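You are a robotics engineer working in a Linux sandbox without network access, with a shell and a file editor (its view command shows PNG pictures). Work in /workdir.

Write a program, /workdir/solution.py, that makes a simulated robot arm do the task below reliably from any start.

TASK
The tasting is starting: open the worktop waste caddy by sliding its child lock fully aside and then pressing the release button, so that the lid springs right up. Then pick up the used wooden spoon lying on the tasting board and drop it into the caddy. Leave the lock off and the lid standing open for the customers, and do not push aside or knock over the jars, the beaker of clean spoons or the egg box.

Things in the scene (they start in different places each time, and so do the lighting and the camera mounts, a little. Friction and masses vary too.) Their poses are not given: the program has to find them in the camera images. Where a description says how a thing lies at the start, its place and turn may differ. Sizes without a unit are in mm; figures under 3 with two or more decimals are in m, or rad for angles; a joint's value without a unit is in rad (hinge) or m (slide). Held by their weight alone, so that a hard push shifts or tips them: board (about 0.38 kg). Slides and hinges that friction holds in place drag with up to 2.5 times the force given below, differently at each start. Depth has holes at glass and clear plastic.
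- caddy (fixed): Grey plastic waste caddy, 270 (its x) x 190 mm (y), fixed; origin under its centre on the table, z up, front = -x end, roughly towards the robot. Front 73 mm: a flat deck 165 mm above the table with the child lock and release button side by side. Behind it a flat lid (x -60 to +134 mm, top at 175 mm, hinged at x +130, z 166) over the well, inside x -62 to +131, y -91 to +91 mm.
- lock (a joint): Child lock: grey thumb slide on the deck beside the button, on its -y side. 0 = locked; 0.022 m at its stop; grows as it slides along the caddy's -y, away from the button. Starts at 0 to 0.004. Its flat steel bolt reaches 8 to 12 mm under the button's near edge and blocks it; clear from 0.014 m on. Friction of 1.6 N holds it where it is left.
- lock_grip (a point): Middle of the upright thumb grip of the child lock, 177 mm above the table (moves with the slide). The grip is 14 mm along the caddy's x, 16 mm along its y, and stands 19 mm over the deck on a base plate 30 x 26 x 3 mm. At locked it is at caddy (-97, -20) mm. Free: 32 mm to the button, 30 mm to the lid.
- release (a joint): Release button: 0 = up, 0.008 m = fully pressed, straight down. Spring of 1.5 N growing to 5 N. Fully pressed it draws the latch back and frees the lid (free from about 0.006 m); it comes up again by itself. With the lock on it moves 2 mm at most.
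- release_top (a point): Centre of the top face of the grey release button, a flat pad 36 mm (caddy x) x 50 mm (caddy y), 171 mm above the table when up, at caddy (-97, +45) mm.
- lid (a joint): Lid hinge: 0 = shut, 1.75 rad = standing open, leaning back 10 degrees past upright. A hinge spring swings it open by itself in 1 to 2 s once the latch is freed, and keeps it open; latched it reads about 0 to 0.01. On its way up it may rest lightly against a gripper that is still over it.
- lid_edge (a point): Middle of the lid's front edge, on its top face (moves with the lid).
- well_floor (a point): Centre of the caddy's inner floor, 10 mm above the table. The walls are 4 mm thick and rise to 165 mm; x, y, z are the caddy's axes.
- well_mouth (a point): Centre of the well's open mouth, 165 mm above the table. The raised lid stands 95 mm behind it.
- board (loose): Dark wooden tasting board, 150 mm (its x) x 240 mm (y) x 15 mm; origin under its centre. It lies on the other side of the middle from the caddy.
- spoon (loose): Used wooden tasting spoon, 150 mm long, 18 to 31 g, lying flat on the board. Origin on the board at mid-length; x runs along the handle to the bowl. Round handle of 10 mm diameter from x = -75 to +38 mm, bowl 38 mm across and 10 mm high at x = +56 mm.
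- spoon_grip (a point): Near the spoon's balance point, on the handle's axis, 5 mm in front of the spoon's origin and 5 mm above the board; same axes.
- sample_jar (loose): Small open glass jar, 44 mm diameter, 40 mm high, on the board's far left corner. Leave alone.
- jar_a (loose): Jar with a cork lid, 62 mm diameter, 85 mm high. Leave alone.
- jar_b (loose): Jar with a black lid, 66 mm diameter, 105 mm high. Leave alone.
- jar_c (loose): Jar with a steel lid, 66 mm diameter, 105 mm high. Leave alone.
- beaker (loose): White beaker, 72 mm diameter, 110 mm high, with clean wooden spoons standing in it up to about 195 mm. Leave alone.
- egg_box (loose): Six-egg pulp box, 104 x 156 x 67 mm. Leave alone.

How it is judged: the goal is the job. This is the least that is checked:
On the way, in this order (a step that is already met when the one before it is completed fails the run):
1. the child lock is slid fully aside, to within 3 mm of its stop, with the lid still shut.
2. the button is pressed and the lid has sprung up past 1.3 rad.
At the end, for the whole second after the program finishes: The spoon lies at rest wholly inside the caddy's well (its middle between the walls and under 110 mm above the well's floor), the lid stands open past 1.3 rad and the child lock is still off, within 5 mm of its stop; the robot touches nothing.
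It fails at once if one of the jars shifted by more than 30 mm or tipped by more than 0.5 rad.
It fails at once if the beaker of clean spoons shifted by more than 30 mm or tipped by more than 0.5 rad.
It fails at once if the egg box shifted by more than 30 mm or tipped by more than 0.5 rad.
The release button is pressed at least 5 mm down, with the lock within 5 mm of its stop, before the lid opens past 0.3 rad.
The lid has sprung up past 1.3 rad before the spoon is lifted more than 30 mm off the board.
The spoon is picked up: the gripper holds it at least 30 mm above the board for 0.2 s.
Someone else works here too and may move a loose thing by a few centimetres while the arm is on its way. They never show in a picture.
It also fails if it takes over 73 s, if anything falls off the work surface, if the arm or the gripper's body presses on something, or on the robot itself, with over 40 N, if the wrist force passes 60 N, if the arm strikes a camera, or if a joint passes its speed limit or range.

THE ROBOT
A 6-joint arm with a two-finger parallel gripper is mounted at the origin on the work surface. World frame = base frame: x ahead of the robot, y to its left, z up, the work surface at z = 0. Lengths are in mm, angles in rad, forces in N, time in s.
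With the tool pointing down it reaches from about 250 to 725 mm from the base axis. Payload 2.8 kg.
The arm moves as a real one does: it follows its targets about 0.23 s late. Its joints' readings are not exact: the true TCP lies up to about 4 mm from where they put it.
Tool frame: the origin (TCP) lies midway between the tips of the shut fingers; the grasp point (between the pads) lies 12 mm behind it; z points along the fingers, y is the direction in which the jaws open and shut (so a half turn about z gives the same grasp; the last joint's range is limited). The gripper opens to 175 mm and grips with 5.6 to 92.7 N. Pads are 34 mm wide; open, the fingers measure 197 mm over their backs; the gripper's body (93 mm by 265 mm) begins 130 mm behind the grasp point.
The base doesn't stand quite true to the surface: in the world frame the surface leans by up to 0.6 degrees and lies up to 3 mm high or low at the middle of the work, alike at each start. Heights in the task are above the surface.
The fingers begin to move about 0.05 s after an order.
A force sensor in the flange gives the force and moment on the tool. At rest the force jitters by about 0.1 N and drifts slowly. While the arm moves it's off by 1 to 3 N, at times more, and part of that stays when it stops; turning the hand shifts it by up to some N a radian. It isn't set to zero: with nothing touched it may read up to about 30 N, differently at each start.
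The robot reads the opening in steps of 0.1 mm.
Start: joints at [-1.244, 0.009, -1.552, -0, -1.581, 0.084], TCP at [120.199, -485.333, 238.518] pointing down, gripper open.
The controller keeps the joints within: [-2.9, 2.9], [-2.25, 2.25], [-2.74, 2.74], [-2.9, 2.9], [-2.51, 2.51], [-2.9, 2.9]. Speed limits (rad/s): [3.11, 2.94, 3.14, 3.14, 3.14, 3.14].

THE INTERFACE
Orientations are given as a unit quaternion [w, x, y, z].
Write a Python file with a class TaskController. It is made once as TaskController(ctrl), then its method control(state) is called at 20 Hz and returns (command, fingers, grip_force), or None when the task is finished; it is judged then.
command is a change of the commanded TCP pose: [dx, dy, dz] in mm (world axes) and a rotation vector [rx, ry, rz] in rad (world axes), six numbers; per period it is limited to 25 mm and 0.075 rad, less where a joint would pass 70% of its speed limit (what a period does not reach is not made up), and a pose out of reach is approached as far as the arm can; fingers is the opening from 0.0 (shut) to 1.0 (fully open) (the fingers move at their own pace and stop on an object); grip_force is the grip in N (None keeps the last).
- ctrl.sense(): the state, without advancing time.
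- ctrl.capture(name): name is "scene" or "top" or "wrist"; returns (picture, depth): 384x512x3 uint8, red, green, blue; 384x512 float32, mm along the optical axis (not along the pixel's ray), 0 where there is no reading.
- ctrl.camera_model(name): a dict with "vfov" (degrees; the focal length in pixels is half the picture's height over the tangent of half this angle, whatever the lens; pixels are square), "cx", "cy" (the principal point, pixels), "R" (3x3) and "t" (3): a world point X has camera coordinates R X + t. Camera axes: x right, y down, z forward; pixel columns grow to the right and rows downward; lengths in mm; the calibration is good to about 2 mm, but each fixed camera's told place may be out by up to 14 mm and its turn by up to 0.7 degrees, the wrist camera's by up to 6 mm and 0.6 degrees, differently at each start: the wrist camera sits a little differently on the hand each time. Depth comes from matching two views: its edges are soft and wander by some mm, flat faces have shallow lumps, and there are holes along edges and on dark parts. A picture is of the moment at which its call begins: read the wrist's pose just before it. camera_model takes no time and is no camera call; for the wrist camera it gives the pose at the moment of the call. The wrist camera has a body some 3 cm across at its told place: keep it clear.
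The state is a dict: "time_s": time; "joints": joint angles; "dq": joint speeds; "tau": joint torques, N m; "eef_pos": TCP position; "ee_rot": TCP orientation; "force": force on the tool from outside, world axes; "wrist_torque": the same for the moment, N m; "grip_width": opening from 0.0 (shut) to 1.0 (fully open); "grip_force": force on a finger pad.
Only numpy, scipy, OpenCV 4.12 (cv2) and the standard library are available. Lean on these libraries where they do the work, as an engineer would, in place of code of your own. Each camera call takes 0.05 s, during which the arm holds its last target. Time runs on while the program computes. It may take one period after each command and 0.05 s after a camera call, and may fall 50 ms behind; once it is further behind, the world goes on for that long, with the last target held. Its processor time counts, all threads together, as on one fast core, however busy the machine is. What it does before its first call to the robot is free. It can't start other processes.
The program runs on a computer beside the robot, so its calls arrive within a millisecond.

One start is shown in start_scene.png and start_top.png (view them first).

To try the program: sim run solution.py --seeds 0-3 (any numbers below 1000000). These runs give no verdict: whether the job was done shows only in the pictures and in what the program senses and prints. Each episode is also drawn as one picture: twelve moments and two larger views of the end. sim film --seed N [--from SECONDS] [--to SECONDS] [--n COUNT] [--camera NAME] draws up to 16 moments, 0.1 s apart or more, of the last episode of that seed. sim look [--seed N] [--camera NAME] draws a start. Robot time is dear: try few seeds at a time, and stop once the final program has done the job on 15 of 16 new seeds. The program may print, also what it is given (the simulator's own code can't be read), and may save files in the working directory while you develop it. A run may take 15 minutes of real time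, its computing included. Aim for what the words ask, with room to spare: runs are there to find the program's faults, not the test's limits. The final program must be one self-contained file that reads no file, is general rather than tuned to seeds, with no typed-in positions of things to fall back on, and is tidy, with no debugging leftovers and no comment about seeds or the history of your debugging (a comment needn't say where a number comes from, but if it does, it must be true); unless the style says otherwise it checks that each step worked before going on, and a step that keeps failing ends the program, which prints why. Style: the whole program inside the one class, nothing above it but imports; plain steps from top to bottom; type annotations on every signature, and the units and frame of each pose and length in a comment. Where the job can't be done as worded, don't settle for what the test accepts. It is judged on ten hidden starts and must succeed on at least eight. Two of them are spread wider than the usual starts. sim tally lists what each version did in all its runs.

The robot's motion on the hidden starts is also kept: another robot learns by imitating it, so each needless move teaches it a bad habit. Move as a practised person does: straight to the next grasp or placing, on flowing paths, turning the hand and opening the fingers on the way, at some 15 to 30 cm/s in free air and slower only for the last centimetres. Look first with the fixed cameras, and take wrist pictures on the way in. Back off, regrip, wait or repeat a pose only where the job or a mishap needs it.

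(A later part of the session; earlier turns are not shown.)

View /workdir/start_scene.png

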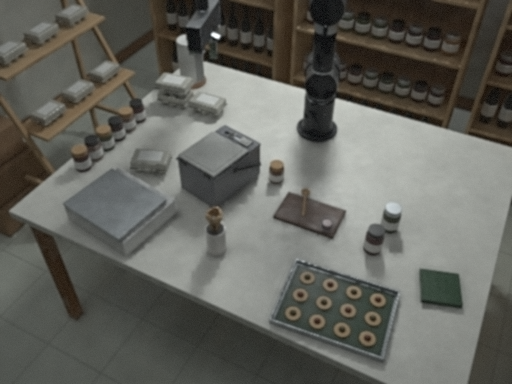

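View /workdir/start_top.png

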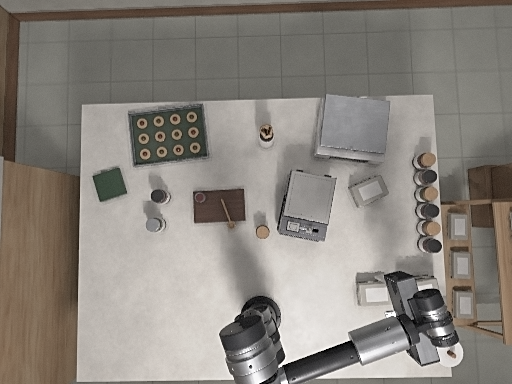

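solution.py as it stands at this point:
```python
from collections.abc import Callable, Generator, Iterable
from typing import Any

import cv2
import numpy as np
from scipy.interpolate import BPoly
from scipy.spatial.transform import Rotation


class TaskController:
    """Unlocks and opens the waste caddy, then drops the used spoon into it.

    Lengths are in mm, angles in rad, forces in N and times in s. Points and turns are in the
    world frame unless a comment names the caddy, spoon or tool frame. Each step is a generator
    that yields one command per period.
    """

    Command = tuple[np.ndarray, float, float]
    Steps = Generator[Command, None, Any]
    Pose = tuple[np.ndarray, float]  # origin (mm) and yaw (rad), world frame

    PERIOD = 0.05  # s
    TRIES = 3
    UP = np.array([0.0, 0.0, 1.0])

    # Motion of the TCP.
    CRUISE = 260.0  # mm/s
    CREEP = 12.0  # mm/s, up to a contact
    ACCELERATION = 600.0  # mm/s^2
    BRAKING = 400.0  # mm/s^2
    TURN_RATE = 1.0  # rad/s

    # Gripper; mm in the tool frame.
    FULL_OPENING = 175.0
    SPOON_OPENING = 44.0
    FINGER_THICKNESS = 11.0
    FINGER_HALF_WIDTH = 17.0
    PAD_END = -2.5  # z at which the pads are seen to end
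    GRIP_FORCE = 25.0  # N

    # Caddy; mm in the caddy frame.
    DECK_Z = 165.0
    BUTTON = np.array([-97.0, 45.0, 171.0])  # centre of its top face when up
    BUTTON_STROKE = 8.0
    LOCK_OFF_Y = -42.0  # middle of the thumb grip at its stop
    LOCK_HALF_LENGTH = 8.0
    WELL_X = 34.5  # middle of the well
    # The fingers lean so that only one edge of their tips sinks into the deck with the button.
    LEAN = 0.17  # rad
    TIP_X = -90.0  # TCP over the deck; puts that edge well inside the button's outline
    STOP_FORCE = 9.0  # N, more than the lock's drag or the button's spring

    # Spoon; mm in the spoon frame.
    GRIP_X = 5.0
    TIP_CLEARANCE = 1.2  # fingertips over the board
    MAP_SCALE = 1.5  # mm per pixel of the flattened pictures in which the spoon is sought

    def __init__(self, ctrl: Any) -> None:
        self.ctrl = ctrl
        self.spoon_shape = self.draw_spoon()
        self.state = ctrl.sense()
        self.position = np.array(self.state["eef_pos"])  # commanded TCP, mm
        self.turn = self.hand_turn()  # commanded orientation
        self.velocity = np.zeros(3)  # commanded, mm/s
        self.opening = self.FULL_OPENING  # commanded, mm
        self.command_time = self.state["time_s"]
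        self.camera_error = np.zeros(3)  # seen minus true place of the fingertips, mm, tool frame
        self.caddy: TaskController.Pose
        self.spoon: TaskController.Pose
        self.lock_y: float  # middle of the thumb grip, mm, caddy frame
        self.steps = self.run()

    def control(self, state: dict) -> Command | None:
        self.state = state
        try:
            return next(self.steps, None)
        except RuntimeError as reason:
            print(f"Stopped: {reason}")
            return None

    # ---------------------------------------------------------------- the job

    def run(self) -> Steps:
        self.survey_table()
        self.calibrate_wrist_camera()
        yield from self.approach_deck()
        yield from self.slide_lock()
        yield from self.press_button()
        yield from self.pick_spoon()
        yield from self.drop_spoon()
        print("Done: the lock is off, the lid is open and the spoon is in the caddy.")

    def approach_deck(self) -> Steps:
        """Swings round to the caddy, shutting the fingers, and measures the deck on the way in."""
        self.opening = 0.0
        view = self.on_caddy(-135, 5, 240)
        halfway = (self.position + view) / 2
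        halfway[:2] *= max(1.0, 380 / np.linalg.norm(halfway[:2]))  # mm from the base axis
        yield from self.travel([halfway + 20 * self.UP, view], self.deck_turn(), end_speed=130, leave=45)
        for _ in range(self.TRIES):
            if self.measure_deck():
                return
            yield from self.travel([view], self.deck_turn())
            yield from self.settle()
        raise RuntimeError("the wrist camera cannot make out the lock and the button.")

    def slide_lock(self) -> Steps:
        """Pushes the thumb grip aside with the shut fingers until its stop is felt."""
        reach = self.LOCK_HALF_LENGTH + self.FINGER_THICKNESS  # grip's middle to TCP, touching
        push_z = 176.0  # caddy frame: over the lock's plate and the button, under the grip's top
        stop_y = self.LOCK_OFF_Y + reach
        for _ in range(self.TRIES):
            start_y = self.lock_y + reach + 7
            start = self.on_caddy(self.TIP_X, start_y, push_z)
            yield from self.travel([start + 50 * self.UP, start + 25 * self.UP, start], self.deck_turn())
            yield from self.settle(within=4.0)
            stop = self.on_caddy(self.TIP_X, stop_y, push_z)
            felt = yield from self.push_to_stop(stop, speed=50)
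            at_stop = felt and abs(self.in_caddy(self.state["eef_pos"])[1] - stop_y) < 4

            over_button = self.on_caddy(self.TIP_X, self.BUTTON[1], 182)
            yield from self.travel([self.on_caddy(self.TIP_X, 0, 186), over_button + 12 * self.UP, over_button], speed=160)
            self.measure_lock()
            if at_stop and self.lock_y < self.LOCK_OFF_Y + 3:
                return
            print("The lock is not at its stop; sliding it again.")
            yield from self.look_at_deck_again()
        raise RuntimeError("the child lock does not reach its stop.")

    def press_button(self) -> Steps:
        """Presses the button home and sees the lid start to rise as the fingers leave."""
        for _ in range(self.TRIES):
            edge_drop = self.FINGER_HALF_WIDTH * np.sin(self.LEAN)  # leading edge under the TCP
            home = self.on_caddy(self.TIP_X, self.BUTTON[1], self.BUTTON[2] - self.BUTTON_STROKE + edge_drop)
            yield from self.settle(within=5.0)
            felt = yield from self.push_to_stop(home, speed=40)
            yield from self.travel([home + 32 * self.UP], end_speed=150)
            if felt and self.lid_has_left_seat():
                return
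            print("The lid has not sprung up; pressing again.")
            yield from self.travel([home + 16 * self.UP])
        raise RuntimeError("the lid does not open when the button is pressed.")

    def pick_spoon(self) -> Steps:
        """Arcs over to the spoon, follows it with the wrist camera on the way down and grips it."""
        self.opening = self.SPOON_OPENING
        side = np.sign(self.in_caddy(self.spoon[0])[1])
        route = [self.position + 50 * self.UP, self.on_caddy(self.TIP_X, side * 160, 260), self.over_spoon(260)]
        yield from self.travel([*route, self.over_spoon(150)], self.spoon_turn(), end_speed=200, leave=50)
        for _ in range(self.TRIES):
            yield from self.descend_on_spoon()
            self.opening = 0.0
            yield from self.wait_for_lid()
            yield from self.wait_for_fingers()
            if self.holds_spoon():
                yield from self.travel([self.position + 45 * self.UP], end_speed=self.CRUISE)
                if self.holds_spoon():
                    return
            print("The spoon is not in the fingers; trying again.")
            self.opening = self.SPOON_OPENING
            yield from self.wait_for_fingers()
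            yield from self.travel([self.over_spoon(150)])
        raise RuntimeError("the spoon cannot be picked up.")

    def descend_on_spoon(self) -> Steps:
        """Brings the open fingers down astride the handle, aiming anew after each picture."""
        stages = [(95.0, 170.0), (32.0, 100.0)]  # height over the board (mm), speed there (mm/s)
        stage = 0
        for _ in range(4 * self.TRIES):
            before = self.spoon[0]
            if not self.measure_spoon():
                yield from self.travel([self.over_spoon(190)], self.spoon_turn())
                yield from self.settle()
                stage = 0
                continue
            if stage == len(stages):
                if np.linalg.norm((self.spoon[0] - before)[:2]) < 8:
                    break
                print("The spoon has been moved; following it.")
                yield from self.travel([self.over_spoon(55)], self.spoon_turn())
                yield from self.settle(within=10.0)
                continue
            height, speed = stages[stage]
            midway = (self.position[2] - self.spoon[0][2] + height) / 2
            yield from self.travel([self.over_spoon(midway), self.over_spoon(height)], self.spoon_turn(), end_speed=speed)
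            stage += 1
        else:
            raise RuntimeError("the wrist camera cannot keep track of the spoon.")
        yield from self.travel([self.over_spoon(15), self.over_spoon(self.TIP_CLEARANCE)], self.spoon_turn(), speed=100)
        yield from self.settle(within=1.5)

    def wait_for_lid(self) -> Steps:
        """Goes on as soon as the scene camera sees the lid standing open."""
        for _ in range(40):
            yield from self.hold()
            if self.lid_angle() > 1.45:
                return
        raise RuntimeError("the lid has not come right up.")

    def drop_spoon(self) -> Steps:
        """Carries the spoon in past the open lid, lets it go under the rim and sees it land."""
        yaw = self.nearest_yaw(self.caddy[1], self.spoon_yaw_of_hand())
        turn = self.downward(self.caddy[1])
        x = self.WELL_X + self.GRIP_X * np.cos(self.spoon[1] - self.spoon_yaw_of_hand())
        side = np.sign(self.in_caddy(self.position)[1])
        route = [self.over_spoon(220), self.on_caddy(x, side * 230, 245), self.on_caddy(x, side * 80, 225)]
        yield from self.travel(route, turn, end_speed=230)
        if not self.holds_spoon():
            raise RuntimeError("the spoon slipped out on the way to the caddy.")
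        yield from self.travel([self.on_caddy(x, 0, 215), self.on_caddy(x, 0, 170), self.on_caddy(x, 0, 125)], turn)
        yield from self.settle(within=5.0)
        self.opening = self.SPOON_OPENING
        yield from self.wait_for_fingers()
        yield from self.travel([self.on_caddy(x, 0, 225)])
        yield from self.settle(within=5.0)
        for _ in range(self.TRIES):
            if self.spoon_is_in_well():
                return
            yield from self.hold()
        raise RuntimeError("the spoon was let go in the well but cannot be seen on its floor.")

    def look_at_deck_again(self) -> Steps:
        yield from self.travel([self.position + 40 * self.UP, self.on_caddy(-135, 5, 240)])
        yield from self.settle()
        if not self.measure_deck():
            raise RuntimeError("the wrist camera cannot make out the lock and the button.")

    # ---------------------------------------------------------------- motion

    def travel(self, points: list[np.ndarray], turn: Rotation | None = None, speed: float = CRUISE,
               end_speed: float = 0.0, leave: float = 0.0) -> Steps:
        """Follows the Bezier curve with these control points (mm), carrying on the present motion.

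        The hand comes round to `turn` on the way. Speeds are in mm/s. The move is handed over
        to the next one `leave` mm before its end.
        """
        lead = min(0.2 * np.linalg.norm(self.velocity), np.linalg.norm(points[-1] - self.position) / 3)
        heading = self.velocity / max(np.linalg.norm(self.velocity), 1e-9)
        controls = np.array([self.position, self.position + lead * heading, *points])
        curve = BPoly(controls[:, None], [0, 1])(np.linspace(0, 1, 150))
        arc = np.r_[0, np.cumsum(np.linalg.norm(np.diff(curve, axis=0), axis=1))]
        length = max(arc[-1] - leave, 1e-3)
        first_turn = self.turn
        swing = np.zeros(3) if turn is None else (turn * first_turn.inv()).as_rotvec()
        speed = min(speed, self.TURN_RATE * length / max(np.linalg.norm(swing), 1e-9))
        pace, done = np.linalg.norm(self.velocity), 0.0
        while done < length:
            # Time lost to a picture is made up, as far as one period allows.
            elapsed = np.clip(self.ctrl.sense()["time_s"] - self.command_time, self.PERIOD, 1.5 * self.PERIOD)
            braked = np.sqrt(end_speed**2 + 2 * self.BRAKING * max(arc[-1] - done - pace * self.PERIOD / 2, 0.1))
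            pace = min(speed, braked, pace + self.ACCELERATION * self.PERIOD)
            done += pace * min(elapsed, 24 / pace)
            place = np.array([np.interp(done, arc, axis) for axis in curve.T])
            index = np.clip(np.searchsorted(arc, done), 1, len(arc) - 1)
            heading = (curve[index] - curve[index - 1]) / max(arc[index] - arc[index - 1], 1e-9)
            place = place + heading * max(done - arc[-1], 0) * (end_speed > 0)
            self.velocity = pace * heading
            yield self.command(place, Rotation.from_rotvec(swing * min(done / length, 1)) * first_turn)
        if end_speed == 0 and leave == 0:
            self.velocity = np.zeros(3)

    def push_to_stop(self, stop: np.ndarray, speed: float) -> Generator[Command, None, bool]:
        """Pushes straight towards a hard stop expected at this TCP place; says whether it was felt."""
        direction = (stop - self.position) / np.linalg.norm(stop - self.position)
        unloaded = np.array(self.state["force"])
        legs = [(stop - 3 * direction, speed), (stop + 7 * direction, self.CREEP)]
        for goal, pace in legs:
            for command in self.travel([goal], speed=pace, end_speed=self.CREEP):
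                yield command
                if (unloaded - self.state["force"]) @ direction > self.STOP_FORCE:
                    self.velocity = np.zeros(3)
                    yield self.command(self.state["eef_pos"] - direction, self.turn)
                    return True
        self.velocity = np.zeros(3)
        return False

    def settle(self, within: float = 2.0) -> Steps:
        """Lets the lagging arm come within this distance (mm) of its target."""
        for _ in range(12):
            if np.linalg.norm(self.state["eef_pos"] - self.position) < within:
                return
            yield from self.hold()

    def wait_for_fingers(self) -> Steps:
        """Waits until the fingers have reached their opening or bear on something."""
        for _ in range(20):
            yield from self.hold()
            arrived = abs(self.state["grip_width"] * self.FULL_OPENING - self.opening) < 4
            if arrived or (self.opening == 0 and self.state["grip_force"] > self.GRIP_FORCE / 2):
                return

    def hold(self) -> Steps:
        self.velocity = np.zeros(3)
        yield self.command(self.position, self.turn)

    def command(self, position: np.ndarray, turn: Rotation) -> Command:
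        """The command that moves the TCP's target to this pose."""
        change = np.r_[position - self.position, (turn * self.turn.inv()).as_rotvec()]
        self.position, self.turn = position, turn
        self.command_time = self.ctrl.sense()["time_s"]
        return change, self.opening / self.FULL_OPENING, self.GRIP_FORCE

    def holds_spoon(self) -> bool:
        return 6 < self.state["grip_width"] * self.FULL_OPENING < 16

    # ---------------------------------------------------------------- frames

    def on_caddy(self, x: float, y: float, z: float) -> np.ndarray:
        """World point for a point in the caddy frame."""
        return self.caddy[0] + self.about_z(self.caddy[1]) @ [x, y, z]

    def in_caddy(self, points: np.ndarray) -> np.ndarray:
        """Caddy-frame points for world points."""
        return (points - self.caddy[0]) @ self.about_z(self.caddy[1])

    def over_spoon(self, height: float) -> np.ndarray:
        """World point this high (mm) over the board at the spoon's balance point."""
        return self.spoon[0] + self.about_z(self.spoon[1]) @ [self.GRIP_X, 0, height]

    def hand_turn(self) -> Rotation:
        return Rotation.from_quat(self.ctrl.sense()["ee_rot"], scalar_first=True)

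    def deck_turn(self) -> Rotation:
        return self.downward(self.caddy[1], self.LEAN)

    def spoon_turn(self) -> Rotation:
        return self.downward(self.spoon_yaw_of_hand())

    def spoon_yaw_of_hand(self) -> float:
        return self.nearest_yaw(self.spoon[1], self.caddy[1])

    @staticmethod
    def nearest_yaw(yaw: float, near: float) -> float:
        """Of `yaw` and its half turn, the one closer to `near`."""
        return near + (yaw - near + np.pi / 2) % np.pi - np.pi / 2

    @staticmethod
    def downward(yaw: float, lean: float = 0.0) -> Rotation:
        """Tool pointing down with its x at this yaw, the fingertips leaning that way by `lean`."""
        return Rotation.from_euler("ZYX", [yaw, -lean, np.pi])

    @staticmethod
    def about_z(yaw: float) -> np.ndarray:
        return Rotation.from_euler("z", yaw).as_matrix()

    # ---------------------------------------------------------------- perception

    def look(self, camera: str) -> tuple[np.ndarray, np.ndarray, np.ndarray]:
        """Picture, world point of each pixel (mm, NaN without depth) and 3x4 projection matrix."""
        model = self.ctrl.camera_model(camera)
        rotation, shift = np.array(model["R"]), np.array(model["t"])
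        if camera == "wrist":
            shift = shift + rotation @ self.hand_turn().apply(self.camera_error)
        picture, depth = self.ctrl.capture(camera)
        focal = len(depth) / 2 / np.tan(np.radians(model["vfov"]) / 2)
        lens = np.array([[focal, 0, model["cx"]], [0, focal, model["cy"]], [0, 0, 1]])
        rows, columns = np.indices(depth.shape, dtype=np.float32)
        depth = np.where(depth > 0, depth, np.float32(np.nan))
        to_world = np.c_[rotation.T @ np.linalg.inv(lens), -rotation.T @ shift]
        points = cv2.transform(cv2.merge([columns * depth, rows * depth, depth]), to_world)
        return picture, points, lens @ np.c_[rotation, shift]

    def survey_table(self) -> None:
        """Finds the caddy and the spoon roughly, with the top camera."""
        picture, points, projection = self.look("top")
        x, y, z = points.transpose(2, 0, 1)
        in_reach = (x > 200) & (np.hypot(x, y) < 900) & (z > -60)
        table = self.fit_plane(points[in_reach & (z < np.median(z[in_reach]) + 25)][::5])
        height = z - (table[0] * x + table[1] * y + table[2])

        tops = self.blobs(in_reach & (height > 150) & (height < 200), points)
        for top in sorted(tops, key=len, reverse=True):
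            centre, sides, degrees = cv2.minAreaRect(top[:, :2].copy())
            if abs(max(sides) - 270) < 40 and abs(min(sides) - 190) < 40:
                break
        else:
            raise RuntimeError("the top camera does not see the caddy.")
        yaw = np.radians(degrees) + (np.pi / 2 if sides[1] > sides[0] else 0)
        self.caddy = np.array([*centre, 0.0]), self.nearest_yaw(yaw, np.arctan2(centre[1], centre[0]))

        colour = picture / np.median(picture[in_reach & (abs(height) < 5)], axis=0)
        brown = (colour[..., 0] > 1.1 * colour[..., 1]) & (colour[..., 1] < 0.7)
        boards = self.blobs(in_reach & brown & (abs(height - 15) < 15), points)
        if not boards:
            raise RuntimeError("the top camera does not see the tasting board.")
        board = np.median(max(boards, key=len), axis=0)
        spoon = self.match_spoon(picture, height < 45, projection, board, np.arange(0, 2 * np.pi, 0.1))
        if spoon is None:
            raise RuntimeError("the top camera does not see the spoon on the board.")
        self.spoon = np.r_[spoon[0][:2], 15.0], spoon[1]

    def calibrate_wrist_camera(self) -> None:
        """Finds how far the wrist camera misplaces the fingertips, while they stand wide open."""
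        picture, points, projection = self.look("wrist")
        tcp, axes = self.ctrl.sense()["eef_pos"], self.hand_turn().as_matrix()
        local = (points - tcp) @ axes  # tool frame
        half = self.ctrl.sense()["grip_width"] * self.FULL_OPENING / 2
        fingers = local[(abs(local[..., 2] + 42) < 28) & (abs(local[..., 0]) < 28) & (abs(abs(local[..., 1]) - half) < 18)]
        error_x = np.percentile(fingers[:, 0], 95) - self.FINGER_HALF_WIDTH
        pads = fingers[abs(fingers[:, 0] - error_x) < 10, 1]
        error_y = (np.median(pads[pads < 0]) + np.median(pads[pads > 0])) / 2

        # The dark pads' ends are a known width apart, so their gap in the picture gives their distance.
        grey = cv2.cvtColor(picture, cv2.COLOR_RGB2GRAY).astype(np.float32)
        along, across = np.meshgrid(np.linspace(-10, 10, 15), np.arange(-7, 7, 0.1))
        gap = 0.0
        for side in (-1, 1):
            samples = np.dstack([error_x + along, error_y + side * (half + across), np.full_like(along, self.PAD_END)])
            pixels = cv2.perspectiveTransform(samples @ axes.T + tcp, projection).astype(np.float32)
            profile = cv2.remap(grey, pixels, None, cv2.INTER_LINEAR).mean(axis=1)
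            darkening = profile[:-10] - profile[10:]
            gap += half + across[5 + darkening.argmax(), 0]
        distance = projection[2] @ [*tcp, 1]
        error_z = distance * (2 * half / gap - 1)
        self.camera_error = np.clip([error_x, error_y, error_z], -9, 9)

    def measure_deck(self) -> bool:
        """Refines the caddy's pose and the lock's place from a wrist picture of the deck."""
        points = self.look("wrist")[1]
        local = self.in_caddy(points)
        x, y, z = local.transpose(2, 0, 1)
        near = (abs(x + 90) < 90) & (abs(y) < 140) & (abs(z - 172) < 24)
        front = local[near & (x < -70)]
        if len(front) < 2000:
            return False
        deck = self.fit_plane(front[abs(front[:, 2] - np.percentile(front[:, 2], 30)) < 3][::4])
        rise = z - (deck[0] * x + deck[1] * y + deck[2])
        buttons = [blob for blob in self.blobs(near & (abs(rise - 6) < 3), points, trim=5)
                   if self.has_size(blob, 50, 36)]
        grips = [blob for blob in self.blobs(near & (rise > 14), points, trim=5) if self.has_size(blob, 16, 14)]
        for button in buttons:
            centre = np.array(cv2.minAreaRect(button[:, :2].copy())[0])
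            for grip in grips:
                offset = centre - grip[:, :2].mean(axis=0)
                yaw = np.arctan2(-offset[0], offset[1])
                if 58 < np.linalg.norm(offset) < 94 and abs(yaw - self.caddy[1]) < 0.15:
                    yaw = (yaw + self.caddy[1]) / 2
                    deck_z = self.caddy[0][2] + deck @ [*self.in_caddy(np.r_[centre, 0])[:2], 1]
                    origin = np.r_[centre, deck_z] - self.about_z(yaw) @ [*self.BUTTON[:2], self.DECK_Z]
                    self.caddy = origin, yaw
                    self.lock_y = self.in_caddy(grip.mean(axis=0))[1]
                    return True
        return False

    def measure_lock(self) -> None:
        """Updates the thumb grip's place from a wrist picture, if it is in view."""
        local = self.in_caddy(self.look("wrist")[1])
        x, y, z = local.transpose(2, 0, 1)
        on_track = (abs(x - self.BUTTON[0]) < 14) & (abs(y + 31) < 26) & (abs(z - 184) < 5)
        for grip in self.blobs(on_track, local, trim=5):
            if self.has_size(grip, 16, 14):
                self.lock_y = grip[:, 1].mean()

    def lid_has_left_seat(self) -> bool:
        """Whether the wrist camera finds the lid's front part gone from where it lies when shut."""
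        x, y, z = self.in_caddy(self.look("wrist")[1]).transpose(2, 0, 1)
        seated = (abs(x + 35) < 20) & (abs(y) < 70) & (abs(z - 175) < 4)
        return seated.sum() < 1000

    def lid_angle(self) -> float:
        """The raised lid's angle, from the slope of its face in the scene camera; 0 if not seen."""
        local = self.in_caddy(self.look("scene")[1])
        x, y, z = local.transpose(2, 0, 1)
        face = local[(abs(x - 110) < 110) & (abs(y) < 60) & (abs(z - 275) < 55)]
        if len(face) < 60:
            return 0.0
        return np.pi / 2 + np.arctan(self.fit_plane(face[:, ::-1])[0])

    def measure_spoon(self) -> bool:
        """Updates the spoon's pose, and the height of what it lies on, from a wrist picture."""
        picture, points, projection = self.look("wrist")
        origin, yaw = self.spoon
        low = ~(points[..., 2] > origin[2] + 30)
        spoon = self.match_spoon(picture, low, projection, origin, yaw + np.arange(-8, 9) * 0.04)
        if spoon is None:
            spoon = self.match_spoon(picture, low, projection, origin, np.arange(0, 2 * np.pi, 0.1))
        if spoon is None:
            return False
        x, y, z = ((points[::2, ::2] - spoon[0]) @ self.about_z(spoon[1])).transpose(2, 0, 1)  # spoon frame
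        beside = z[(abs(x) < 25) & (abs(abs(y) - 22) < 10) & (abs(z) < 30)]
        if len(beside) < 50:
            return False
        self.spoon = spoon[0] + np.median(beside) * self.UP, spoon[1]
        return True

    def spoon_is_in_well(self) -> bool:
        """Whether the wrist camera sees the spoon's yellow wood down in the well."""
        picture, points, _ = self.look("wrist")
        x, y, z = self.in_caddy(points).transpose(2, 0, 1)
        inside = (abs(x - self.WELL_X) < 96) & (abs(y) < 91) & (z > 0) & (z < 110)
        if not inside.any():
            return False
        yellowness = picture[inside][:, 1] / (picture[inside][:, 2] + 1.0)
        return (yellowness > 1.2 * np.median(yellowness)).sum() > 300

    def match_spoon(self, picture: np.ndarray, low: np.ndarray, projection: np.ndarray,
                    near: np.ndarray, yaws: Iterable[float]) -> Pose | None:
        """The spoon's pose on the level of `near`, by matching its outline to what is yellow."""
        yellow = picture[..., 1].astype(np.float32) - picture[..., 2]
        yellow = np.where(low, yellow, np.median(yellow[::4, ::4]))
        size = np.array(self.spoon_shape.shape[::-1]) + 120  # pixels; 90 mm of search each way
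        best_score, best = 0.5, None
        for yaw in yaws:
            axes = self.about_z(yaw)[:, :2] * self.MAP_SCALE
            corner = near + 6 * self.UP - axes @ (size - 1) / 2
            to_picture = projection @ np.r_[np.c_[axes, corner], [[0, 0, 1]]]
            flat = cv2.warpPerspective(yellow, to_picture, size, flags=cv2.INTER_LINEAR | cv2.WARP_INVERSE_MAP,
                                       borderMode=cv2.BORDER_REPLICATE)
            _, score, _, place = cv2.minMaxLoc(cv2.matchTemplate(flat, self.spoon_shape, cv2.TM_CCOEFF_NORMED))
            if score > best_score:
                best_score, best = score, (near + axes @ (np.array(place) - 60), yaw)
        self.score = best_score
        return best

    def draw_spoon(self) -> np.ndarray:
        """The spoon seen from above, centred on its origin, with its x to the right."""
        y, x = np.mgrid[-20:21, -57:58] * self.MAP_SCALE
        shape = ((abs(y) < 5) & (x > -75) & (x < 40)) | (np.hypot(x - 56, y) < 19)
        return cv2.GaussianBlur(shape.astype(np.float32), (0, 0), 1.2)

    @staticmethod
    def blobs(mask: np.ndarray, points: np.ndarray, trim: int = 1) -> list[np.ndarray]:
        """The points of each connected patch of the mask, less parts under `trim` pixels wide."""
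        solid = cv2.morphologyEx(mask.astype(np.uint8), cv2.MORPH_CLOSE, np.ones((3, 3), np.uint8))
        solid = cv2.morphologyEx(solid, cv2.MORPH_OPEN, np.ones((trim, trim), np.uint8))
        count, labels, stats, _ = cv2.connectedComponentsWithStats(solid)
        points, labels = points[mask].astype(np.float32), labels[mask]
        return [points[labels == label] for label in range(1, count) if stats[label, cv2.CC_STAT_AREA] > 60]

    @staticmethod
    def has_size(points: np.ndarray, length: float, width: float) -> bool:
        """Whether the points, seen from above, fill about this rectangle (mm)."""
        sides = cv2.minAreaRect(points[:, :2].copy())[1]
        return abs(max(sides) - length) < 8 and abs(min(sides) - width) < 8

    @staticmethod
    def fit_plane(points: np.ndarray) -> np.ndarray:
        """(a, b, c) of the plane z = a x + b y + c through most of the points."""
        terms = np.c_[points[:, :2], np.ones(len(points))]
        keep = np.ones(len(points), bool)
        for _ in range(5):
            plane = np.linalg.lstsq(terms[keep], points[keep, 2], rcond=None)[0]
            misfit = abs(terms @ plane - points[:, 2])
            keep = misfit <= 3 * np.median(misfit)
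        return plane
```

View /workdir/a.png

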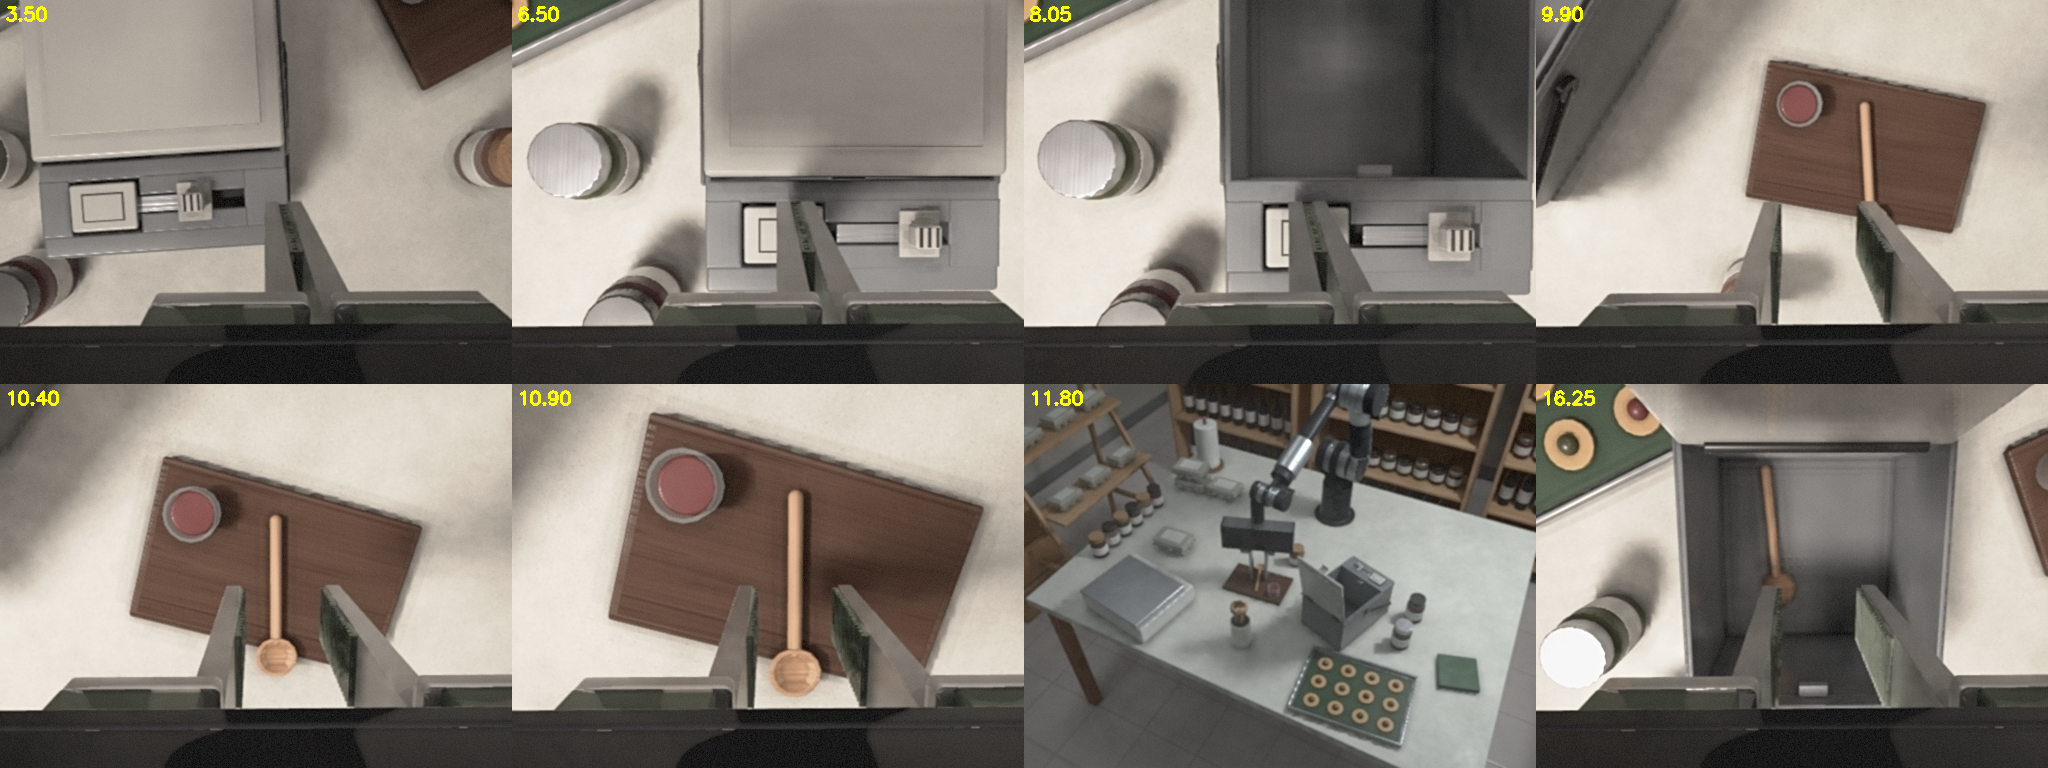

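```bash
cd /workdir; python3 - <<'E'
s=open('solution.py').read()
def rep(a,b):
    global s
    assert s.count(a)==1,a
    s=s.replace(a,b)
rep("FINGER_THICKNESS = 11.0","TIP_THICKNESS = 9.0")
rep("self.LOCK_HALF_LENGTH + self.FINGER_THICKNESS","self.LOCK_HALF_LENGTH + self.TIP_THICKNESS")
rep('''        yield from self.travel([halfway + 20 * self.UP, view], self.deck_turn(), end_speed=130, leave=45)
        for _ in range(self.TRIES):
            if self.measure_deck():
                return
''','''        yield from self.travel([halfway + 20 * self.UP, view], self.deck_turn(), end_speed=130, leave=45)
        surveyed = self.caddy[0]
        for _ in range(self.TRIES):
            if self.measure_deck():
                # The top camera misplaces the spoon by about as much as it did the caddy.
                self.spoon = self.spoon[0] + self.caddy[0] - surveyed, self.spoon[1]
                return
''')
rep('''            start_y = self.lock_y + reach + 7
            start = self.on_caddy(self.TIP_X, start_y, push_z)
            yield from self.travel([start + 50 * self.UP, start + 25 * self.UP, start], self.deck_turn())
            yield from self.settle(within=4.0)
''','''            start = self.on_caddy(self.TIP_X, self.lock_y + reach + 11, push_z)
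            yield from self.travel([start + 50 * self.UP, start + 25 * self.UP, start], self.deck_turn(), end_speed=30)
''')
rep("[1] - stop_y) < 4","[1] - stop_y) < 5")
rep("over_button + 12 * self.UP, over_button], speed=160)","over_button + 14 * self.UP, over_button], speed=160, end_speed=40)")
rep('''            yield from self.settle(within=5.0)
            felt = yield from self.push_to_stop(home''','''            felt = yield from self.push_to_stop(home''')
rep('''        unloaded = np.array(self.state["force"])
        legs = [(stop - 3 * direction, speed), (stop + 7 * direction, self.CREEP)]
        for goal, pace in legs:
            for command in self.travel([goal], speed=pace, end_speed=self.CREEP):
                yield command
                if (unloaded - self.state["force"]) @ direction > self.STOP_FORCE:
''','''        self.velocity = np.linalg.norm(self.velocity) * direction
        brisk_leg = stop - 2 * direction, speed, 2 * self.STOP_FORCE
        slow_leg = stop + 12 * direction, self.CREEP, self.STOP_FORCE
        for goal, pace, limit in (brisk_leg, slow_leg):
            before = np.array(self.state["force"])
            for command in self.travel([goal], speed=pace, end_speed=self.CREEP):
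                yield command
                if (before - self.state["force"]) @ direction > limit:
''')
rep('''        yield from self.settle(within=1.5)
''','''        yield from self.settle(within=4.0)
''')
rep("np.arctan2(centre[1], centre[0]))","np.arctan2(centre[1], centre[0]) / 2)")
rep("cv2.MORPH_CLOSE, np.ones((3, 3), np.uint8))","cv2.MORPH_CLOSE, np.ones((5, 5), np.uint8))")
rep('''            return False
        x, y, z = ((points[::2''','''            return False
        if self.score < 0.8:
            axis = self.about_z(spoon[1])[:, 0]
            spoon = spoon[0] + axis * ((origin - spoon[0]) @ axis), spoon[1]
        x, y, z = ((points[::2''')
open('solution.py','w').write(s)
E
cat > touch.txt <<'E'
    def descend_on_spoon(self):
        self.TIP_CLEARANCE=4
        yield from super().descend_on_spoon()
        for i in range(12): yield from self.hold()
        f=self.state['force'].copy()
        for i in range(70):
            yield self.command(self.position-0.2*self.UP,self.turn)
            d=self.state['force'][2]-f[2]
            if d>1.5: self.say('touch',round(d,1),round((self.state['eef_pos']-self.over_spoon(0))[2],2))
            if d>4: break
        raise RuntimeError('probe')
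E
cat solution.py wrap.txt touch.txt > dbg.py; sim run dbg.py --seeds 2-5
```

```text
seed 2: ran (13.1 s)
  peaks (forces smoothed over 0.04 s; joint_speed as a share of its limit): {'wrist_N': 20.68, 'joint_speed': 0.26}
  printed:
     0.10 top [587.6 114.4   0. ] -0.31 [ 598.4 -245.8   15. ] 2.8 rel [ 119.3 -340. ] cal [-2.   0.7  0.4]
     3.00 deck True [568.4 108.6   1.3] -0.3 lock -23.0 from [-127.3  -79.3  243.5]
     4.75 stop True err [0.7 1.1 0.9]
     5.50 lock -41.7
     6.35 stop True err [ 0.7 -0.3  0.6]
     8.50 spoon True [ 580.4 -248.8   14.1] 2.76 0.97 from [-28.1  61.3 220.1]
     9.00 spoon True [ 579.5 -246.9   14.8] 2.76 0.96 from [  1.   -0.6 134.7]
     9.40 spoon True [ 579.5 -246.9   14.9] 2.76 0.96 from [ 1.5 -0.8 62.3]
    11.80 touch 4.1 0.36
    Stopped: probe
    tag 587_114
seed 3: ran (11.95 s)
  peaks (forces smoothed over 0.04 s; joint_speed as a share of its limit): {'wrist_N': 23.62, 'joint_speed': 0.25}
  printed:
     0.10 top [ 512.8 -240.9    0. ] 0.04 [572.9 150.6  15. ] 3.0 rel [ 77.  388.6] cal [ 2.2 -0.5 -3. ]
     1.70 deck True [ 509.5 -229.9   -0.2] 0.042 lock -24.1 from [-201.4  -67.   247.6]
     3.60 stop True err [ 0.  -0.4  0.5]
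     4.35 lock -43.1
     5.35 stop True err [ 0.2 -0.8 -0.8]
     7.35 spoon True [568.8 166.4  17.5] 3.0 0.96 from [-30.4 -63.1 214.1]
     7.80 spoon True [568.4 163.4  17.6] 3.0 0.97 from [  1.3  -1.9 139.8]
     8.20 spoon True [568.4 163.4  17.9] 3.0 0.96 from [ 1.8  1.  65.6]
    10.65 touch 4.0 0.42
    Stopped: probe
    tag 512_-240
seed 4: ran (14.2 s)
  peaks (forces smoothed over 0.04 s; joint_speed as a share of its limit): {'wrist_N': 17.9, 'joint_speed': 0.27}
  printed:
     0.10 top [583.7 220.9   0. ] -0.28 [ 497.  -296.7   15. ] 2.5 rel [  59.9 -521.3] cal [ 3.7 -0.3  4.4]
     3.35 deck True [584.7 221.3   2.8] -0.287 lock -23.7 from [-136.1  -95.2  242.1]
     5.25 stop True err [0.8 0.  1.1]
     6.00 lock -43.1
     6.85 stop True err [ 0.6 -0.2  0.5]
     9.55 spoon True [ 506.4 -295.    13.2] 2.5 0.97 from [-14.5  67.9 215.4]
    10.00 spoon True [ 504.3 -295.3   14.2] 2.5 0.96 from [ -0.6   1.4 143.6]
    10.40 spoon True [ 504.3 -295.3   14.6] 2.5 0.95 from [ 1.6 -0.6 67.6]
    12.85 touch 3.5 0.33
    12.90 touch 4.8 0.28
    Stopped: probe
    tag 583_220
seed 5: ran (12.35 s)
  peaks (forces smoothed over 0.04 s; joint_speed as a share of its limit): {'wrist_N': 24.71, 'joint_speed': 0.23}
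  printed:
     0.10 top [ 503.2 -156.3    0. ] -0.18 [516.8 306.1  15. ] 2.9 rel [-70.6 457.1] cal [6.6 1.1 1.8]
     1.90 deck True [ 502.  -158.9    0.3] -0.17 lock -22.1 from [-171.1  -70.2  246.3]
     3.75 stop True err [-0.1  0.7  0.1]
     4.50 lock -42.5
     5.50 stop True err [ 0.4 -0.7 -0.9]
     7.60 spoon True [510.5 307.7  19.4] 2.9 0.9 from [ -9.4 -73.7 212.3]
     8.05 spoon True [510.2 306.3  19.6] 2.94 0.97 from [  3.2  -3.6 140.5]
     8.45 spoon True [510.2 306.3  19.8] 2.94 0.94 from [ 1.9  0.4 65.9]
    11.00 touch 2.6 -0.1
    11.05 touch 4.4 -0.11
    Stopped: probe
    tag 503_-156
seed 2 drawn, picture: /workdir/pics/film_17_2.png
seed 3 drawn, picture: /workdir/pics/film_17_3.png
seed 4 drawn, picture: /workdir/pics/film_17_4.png
seed 5 drawn, picture: /workdir/pics/film_17_5.png
4 run
```

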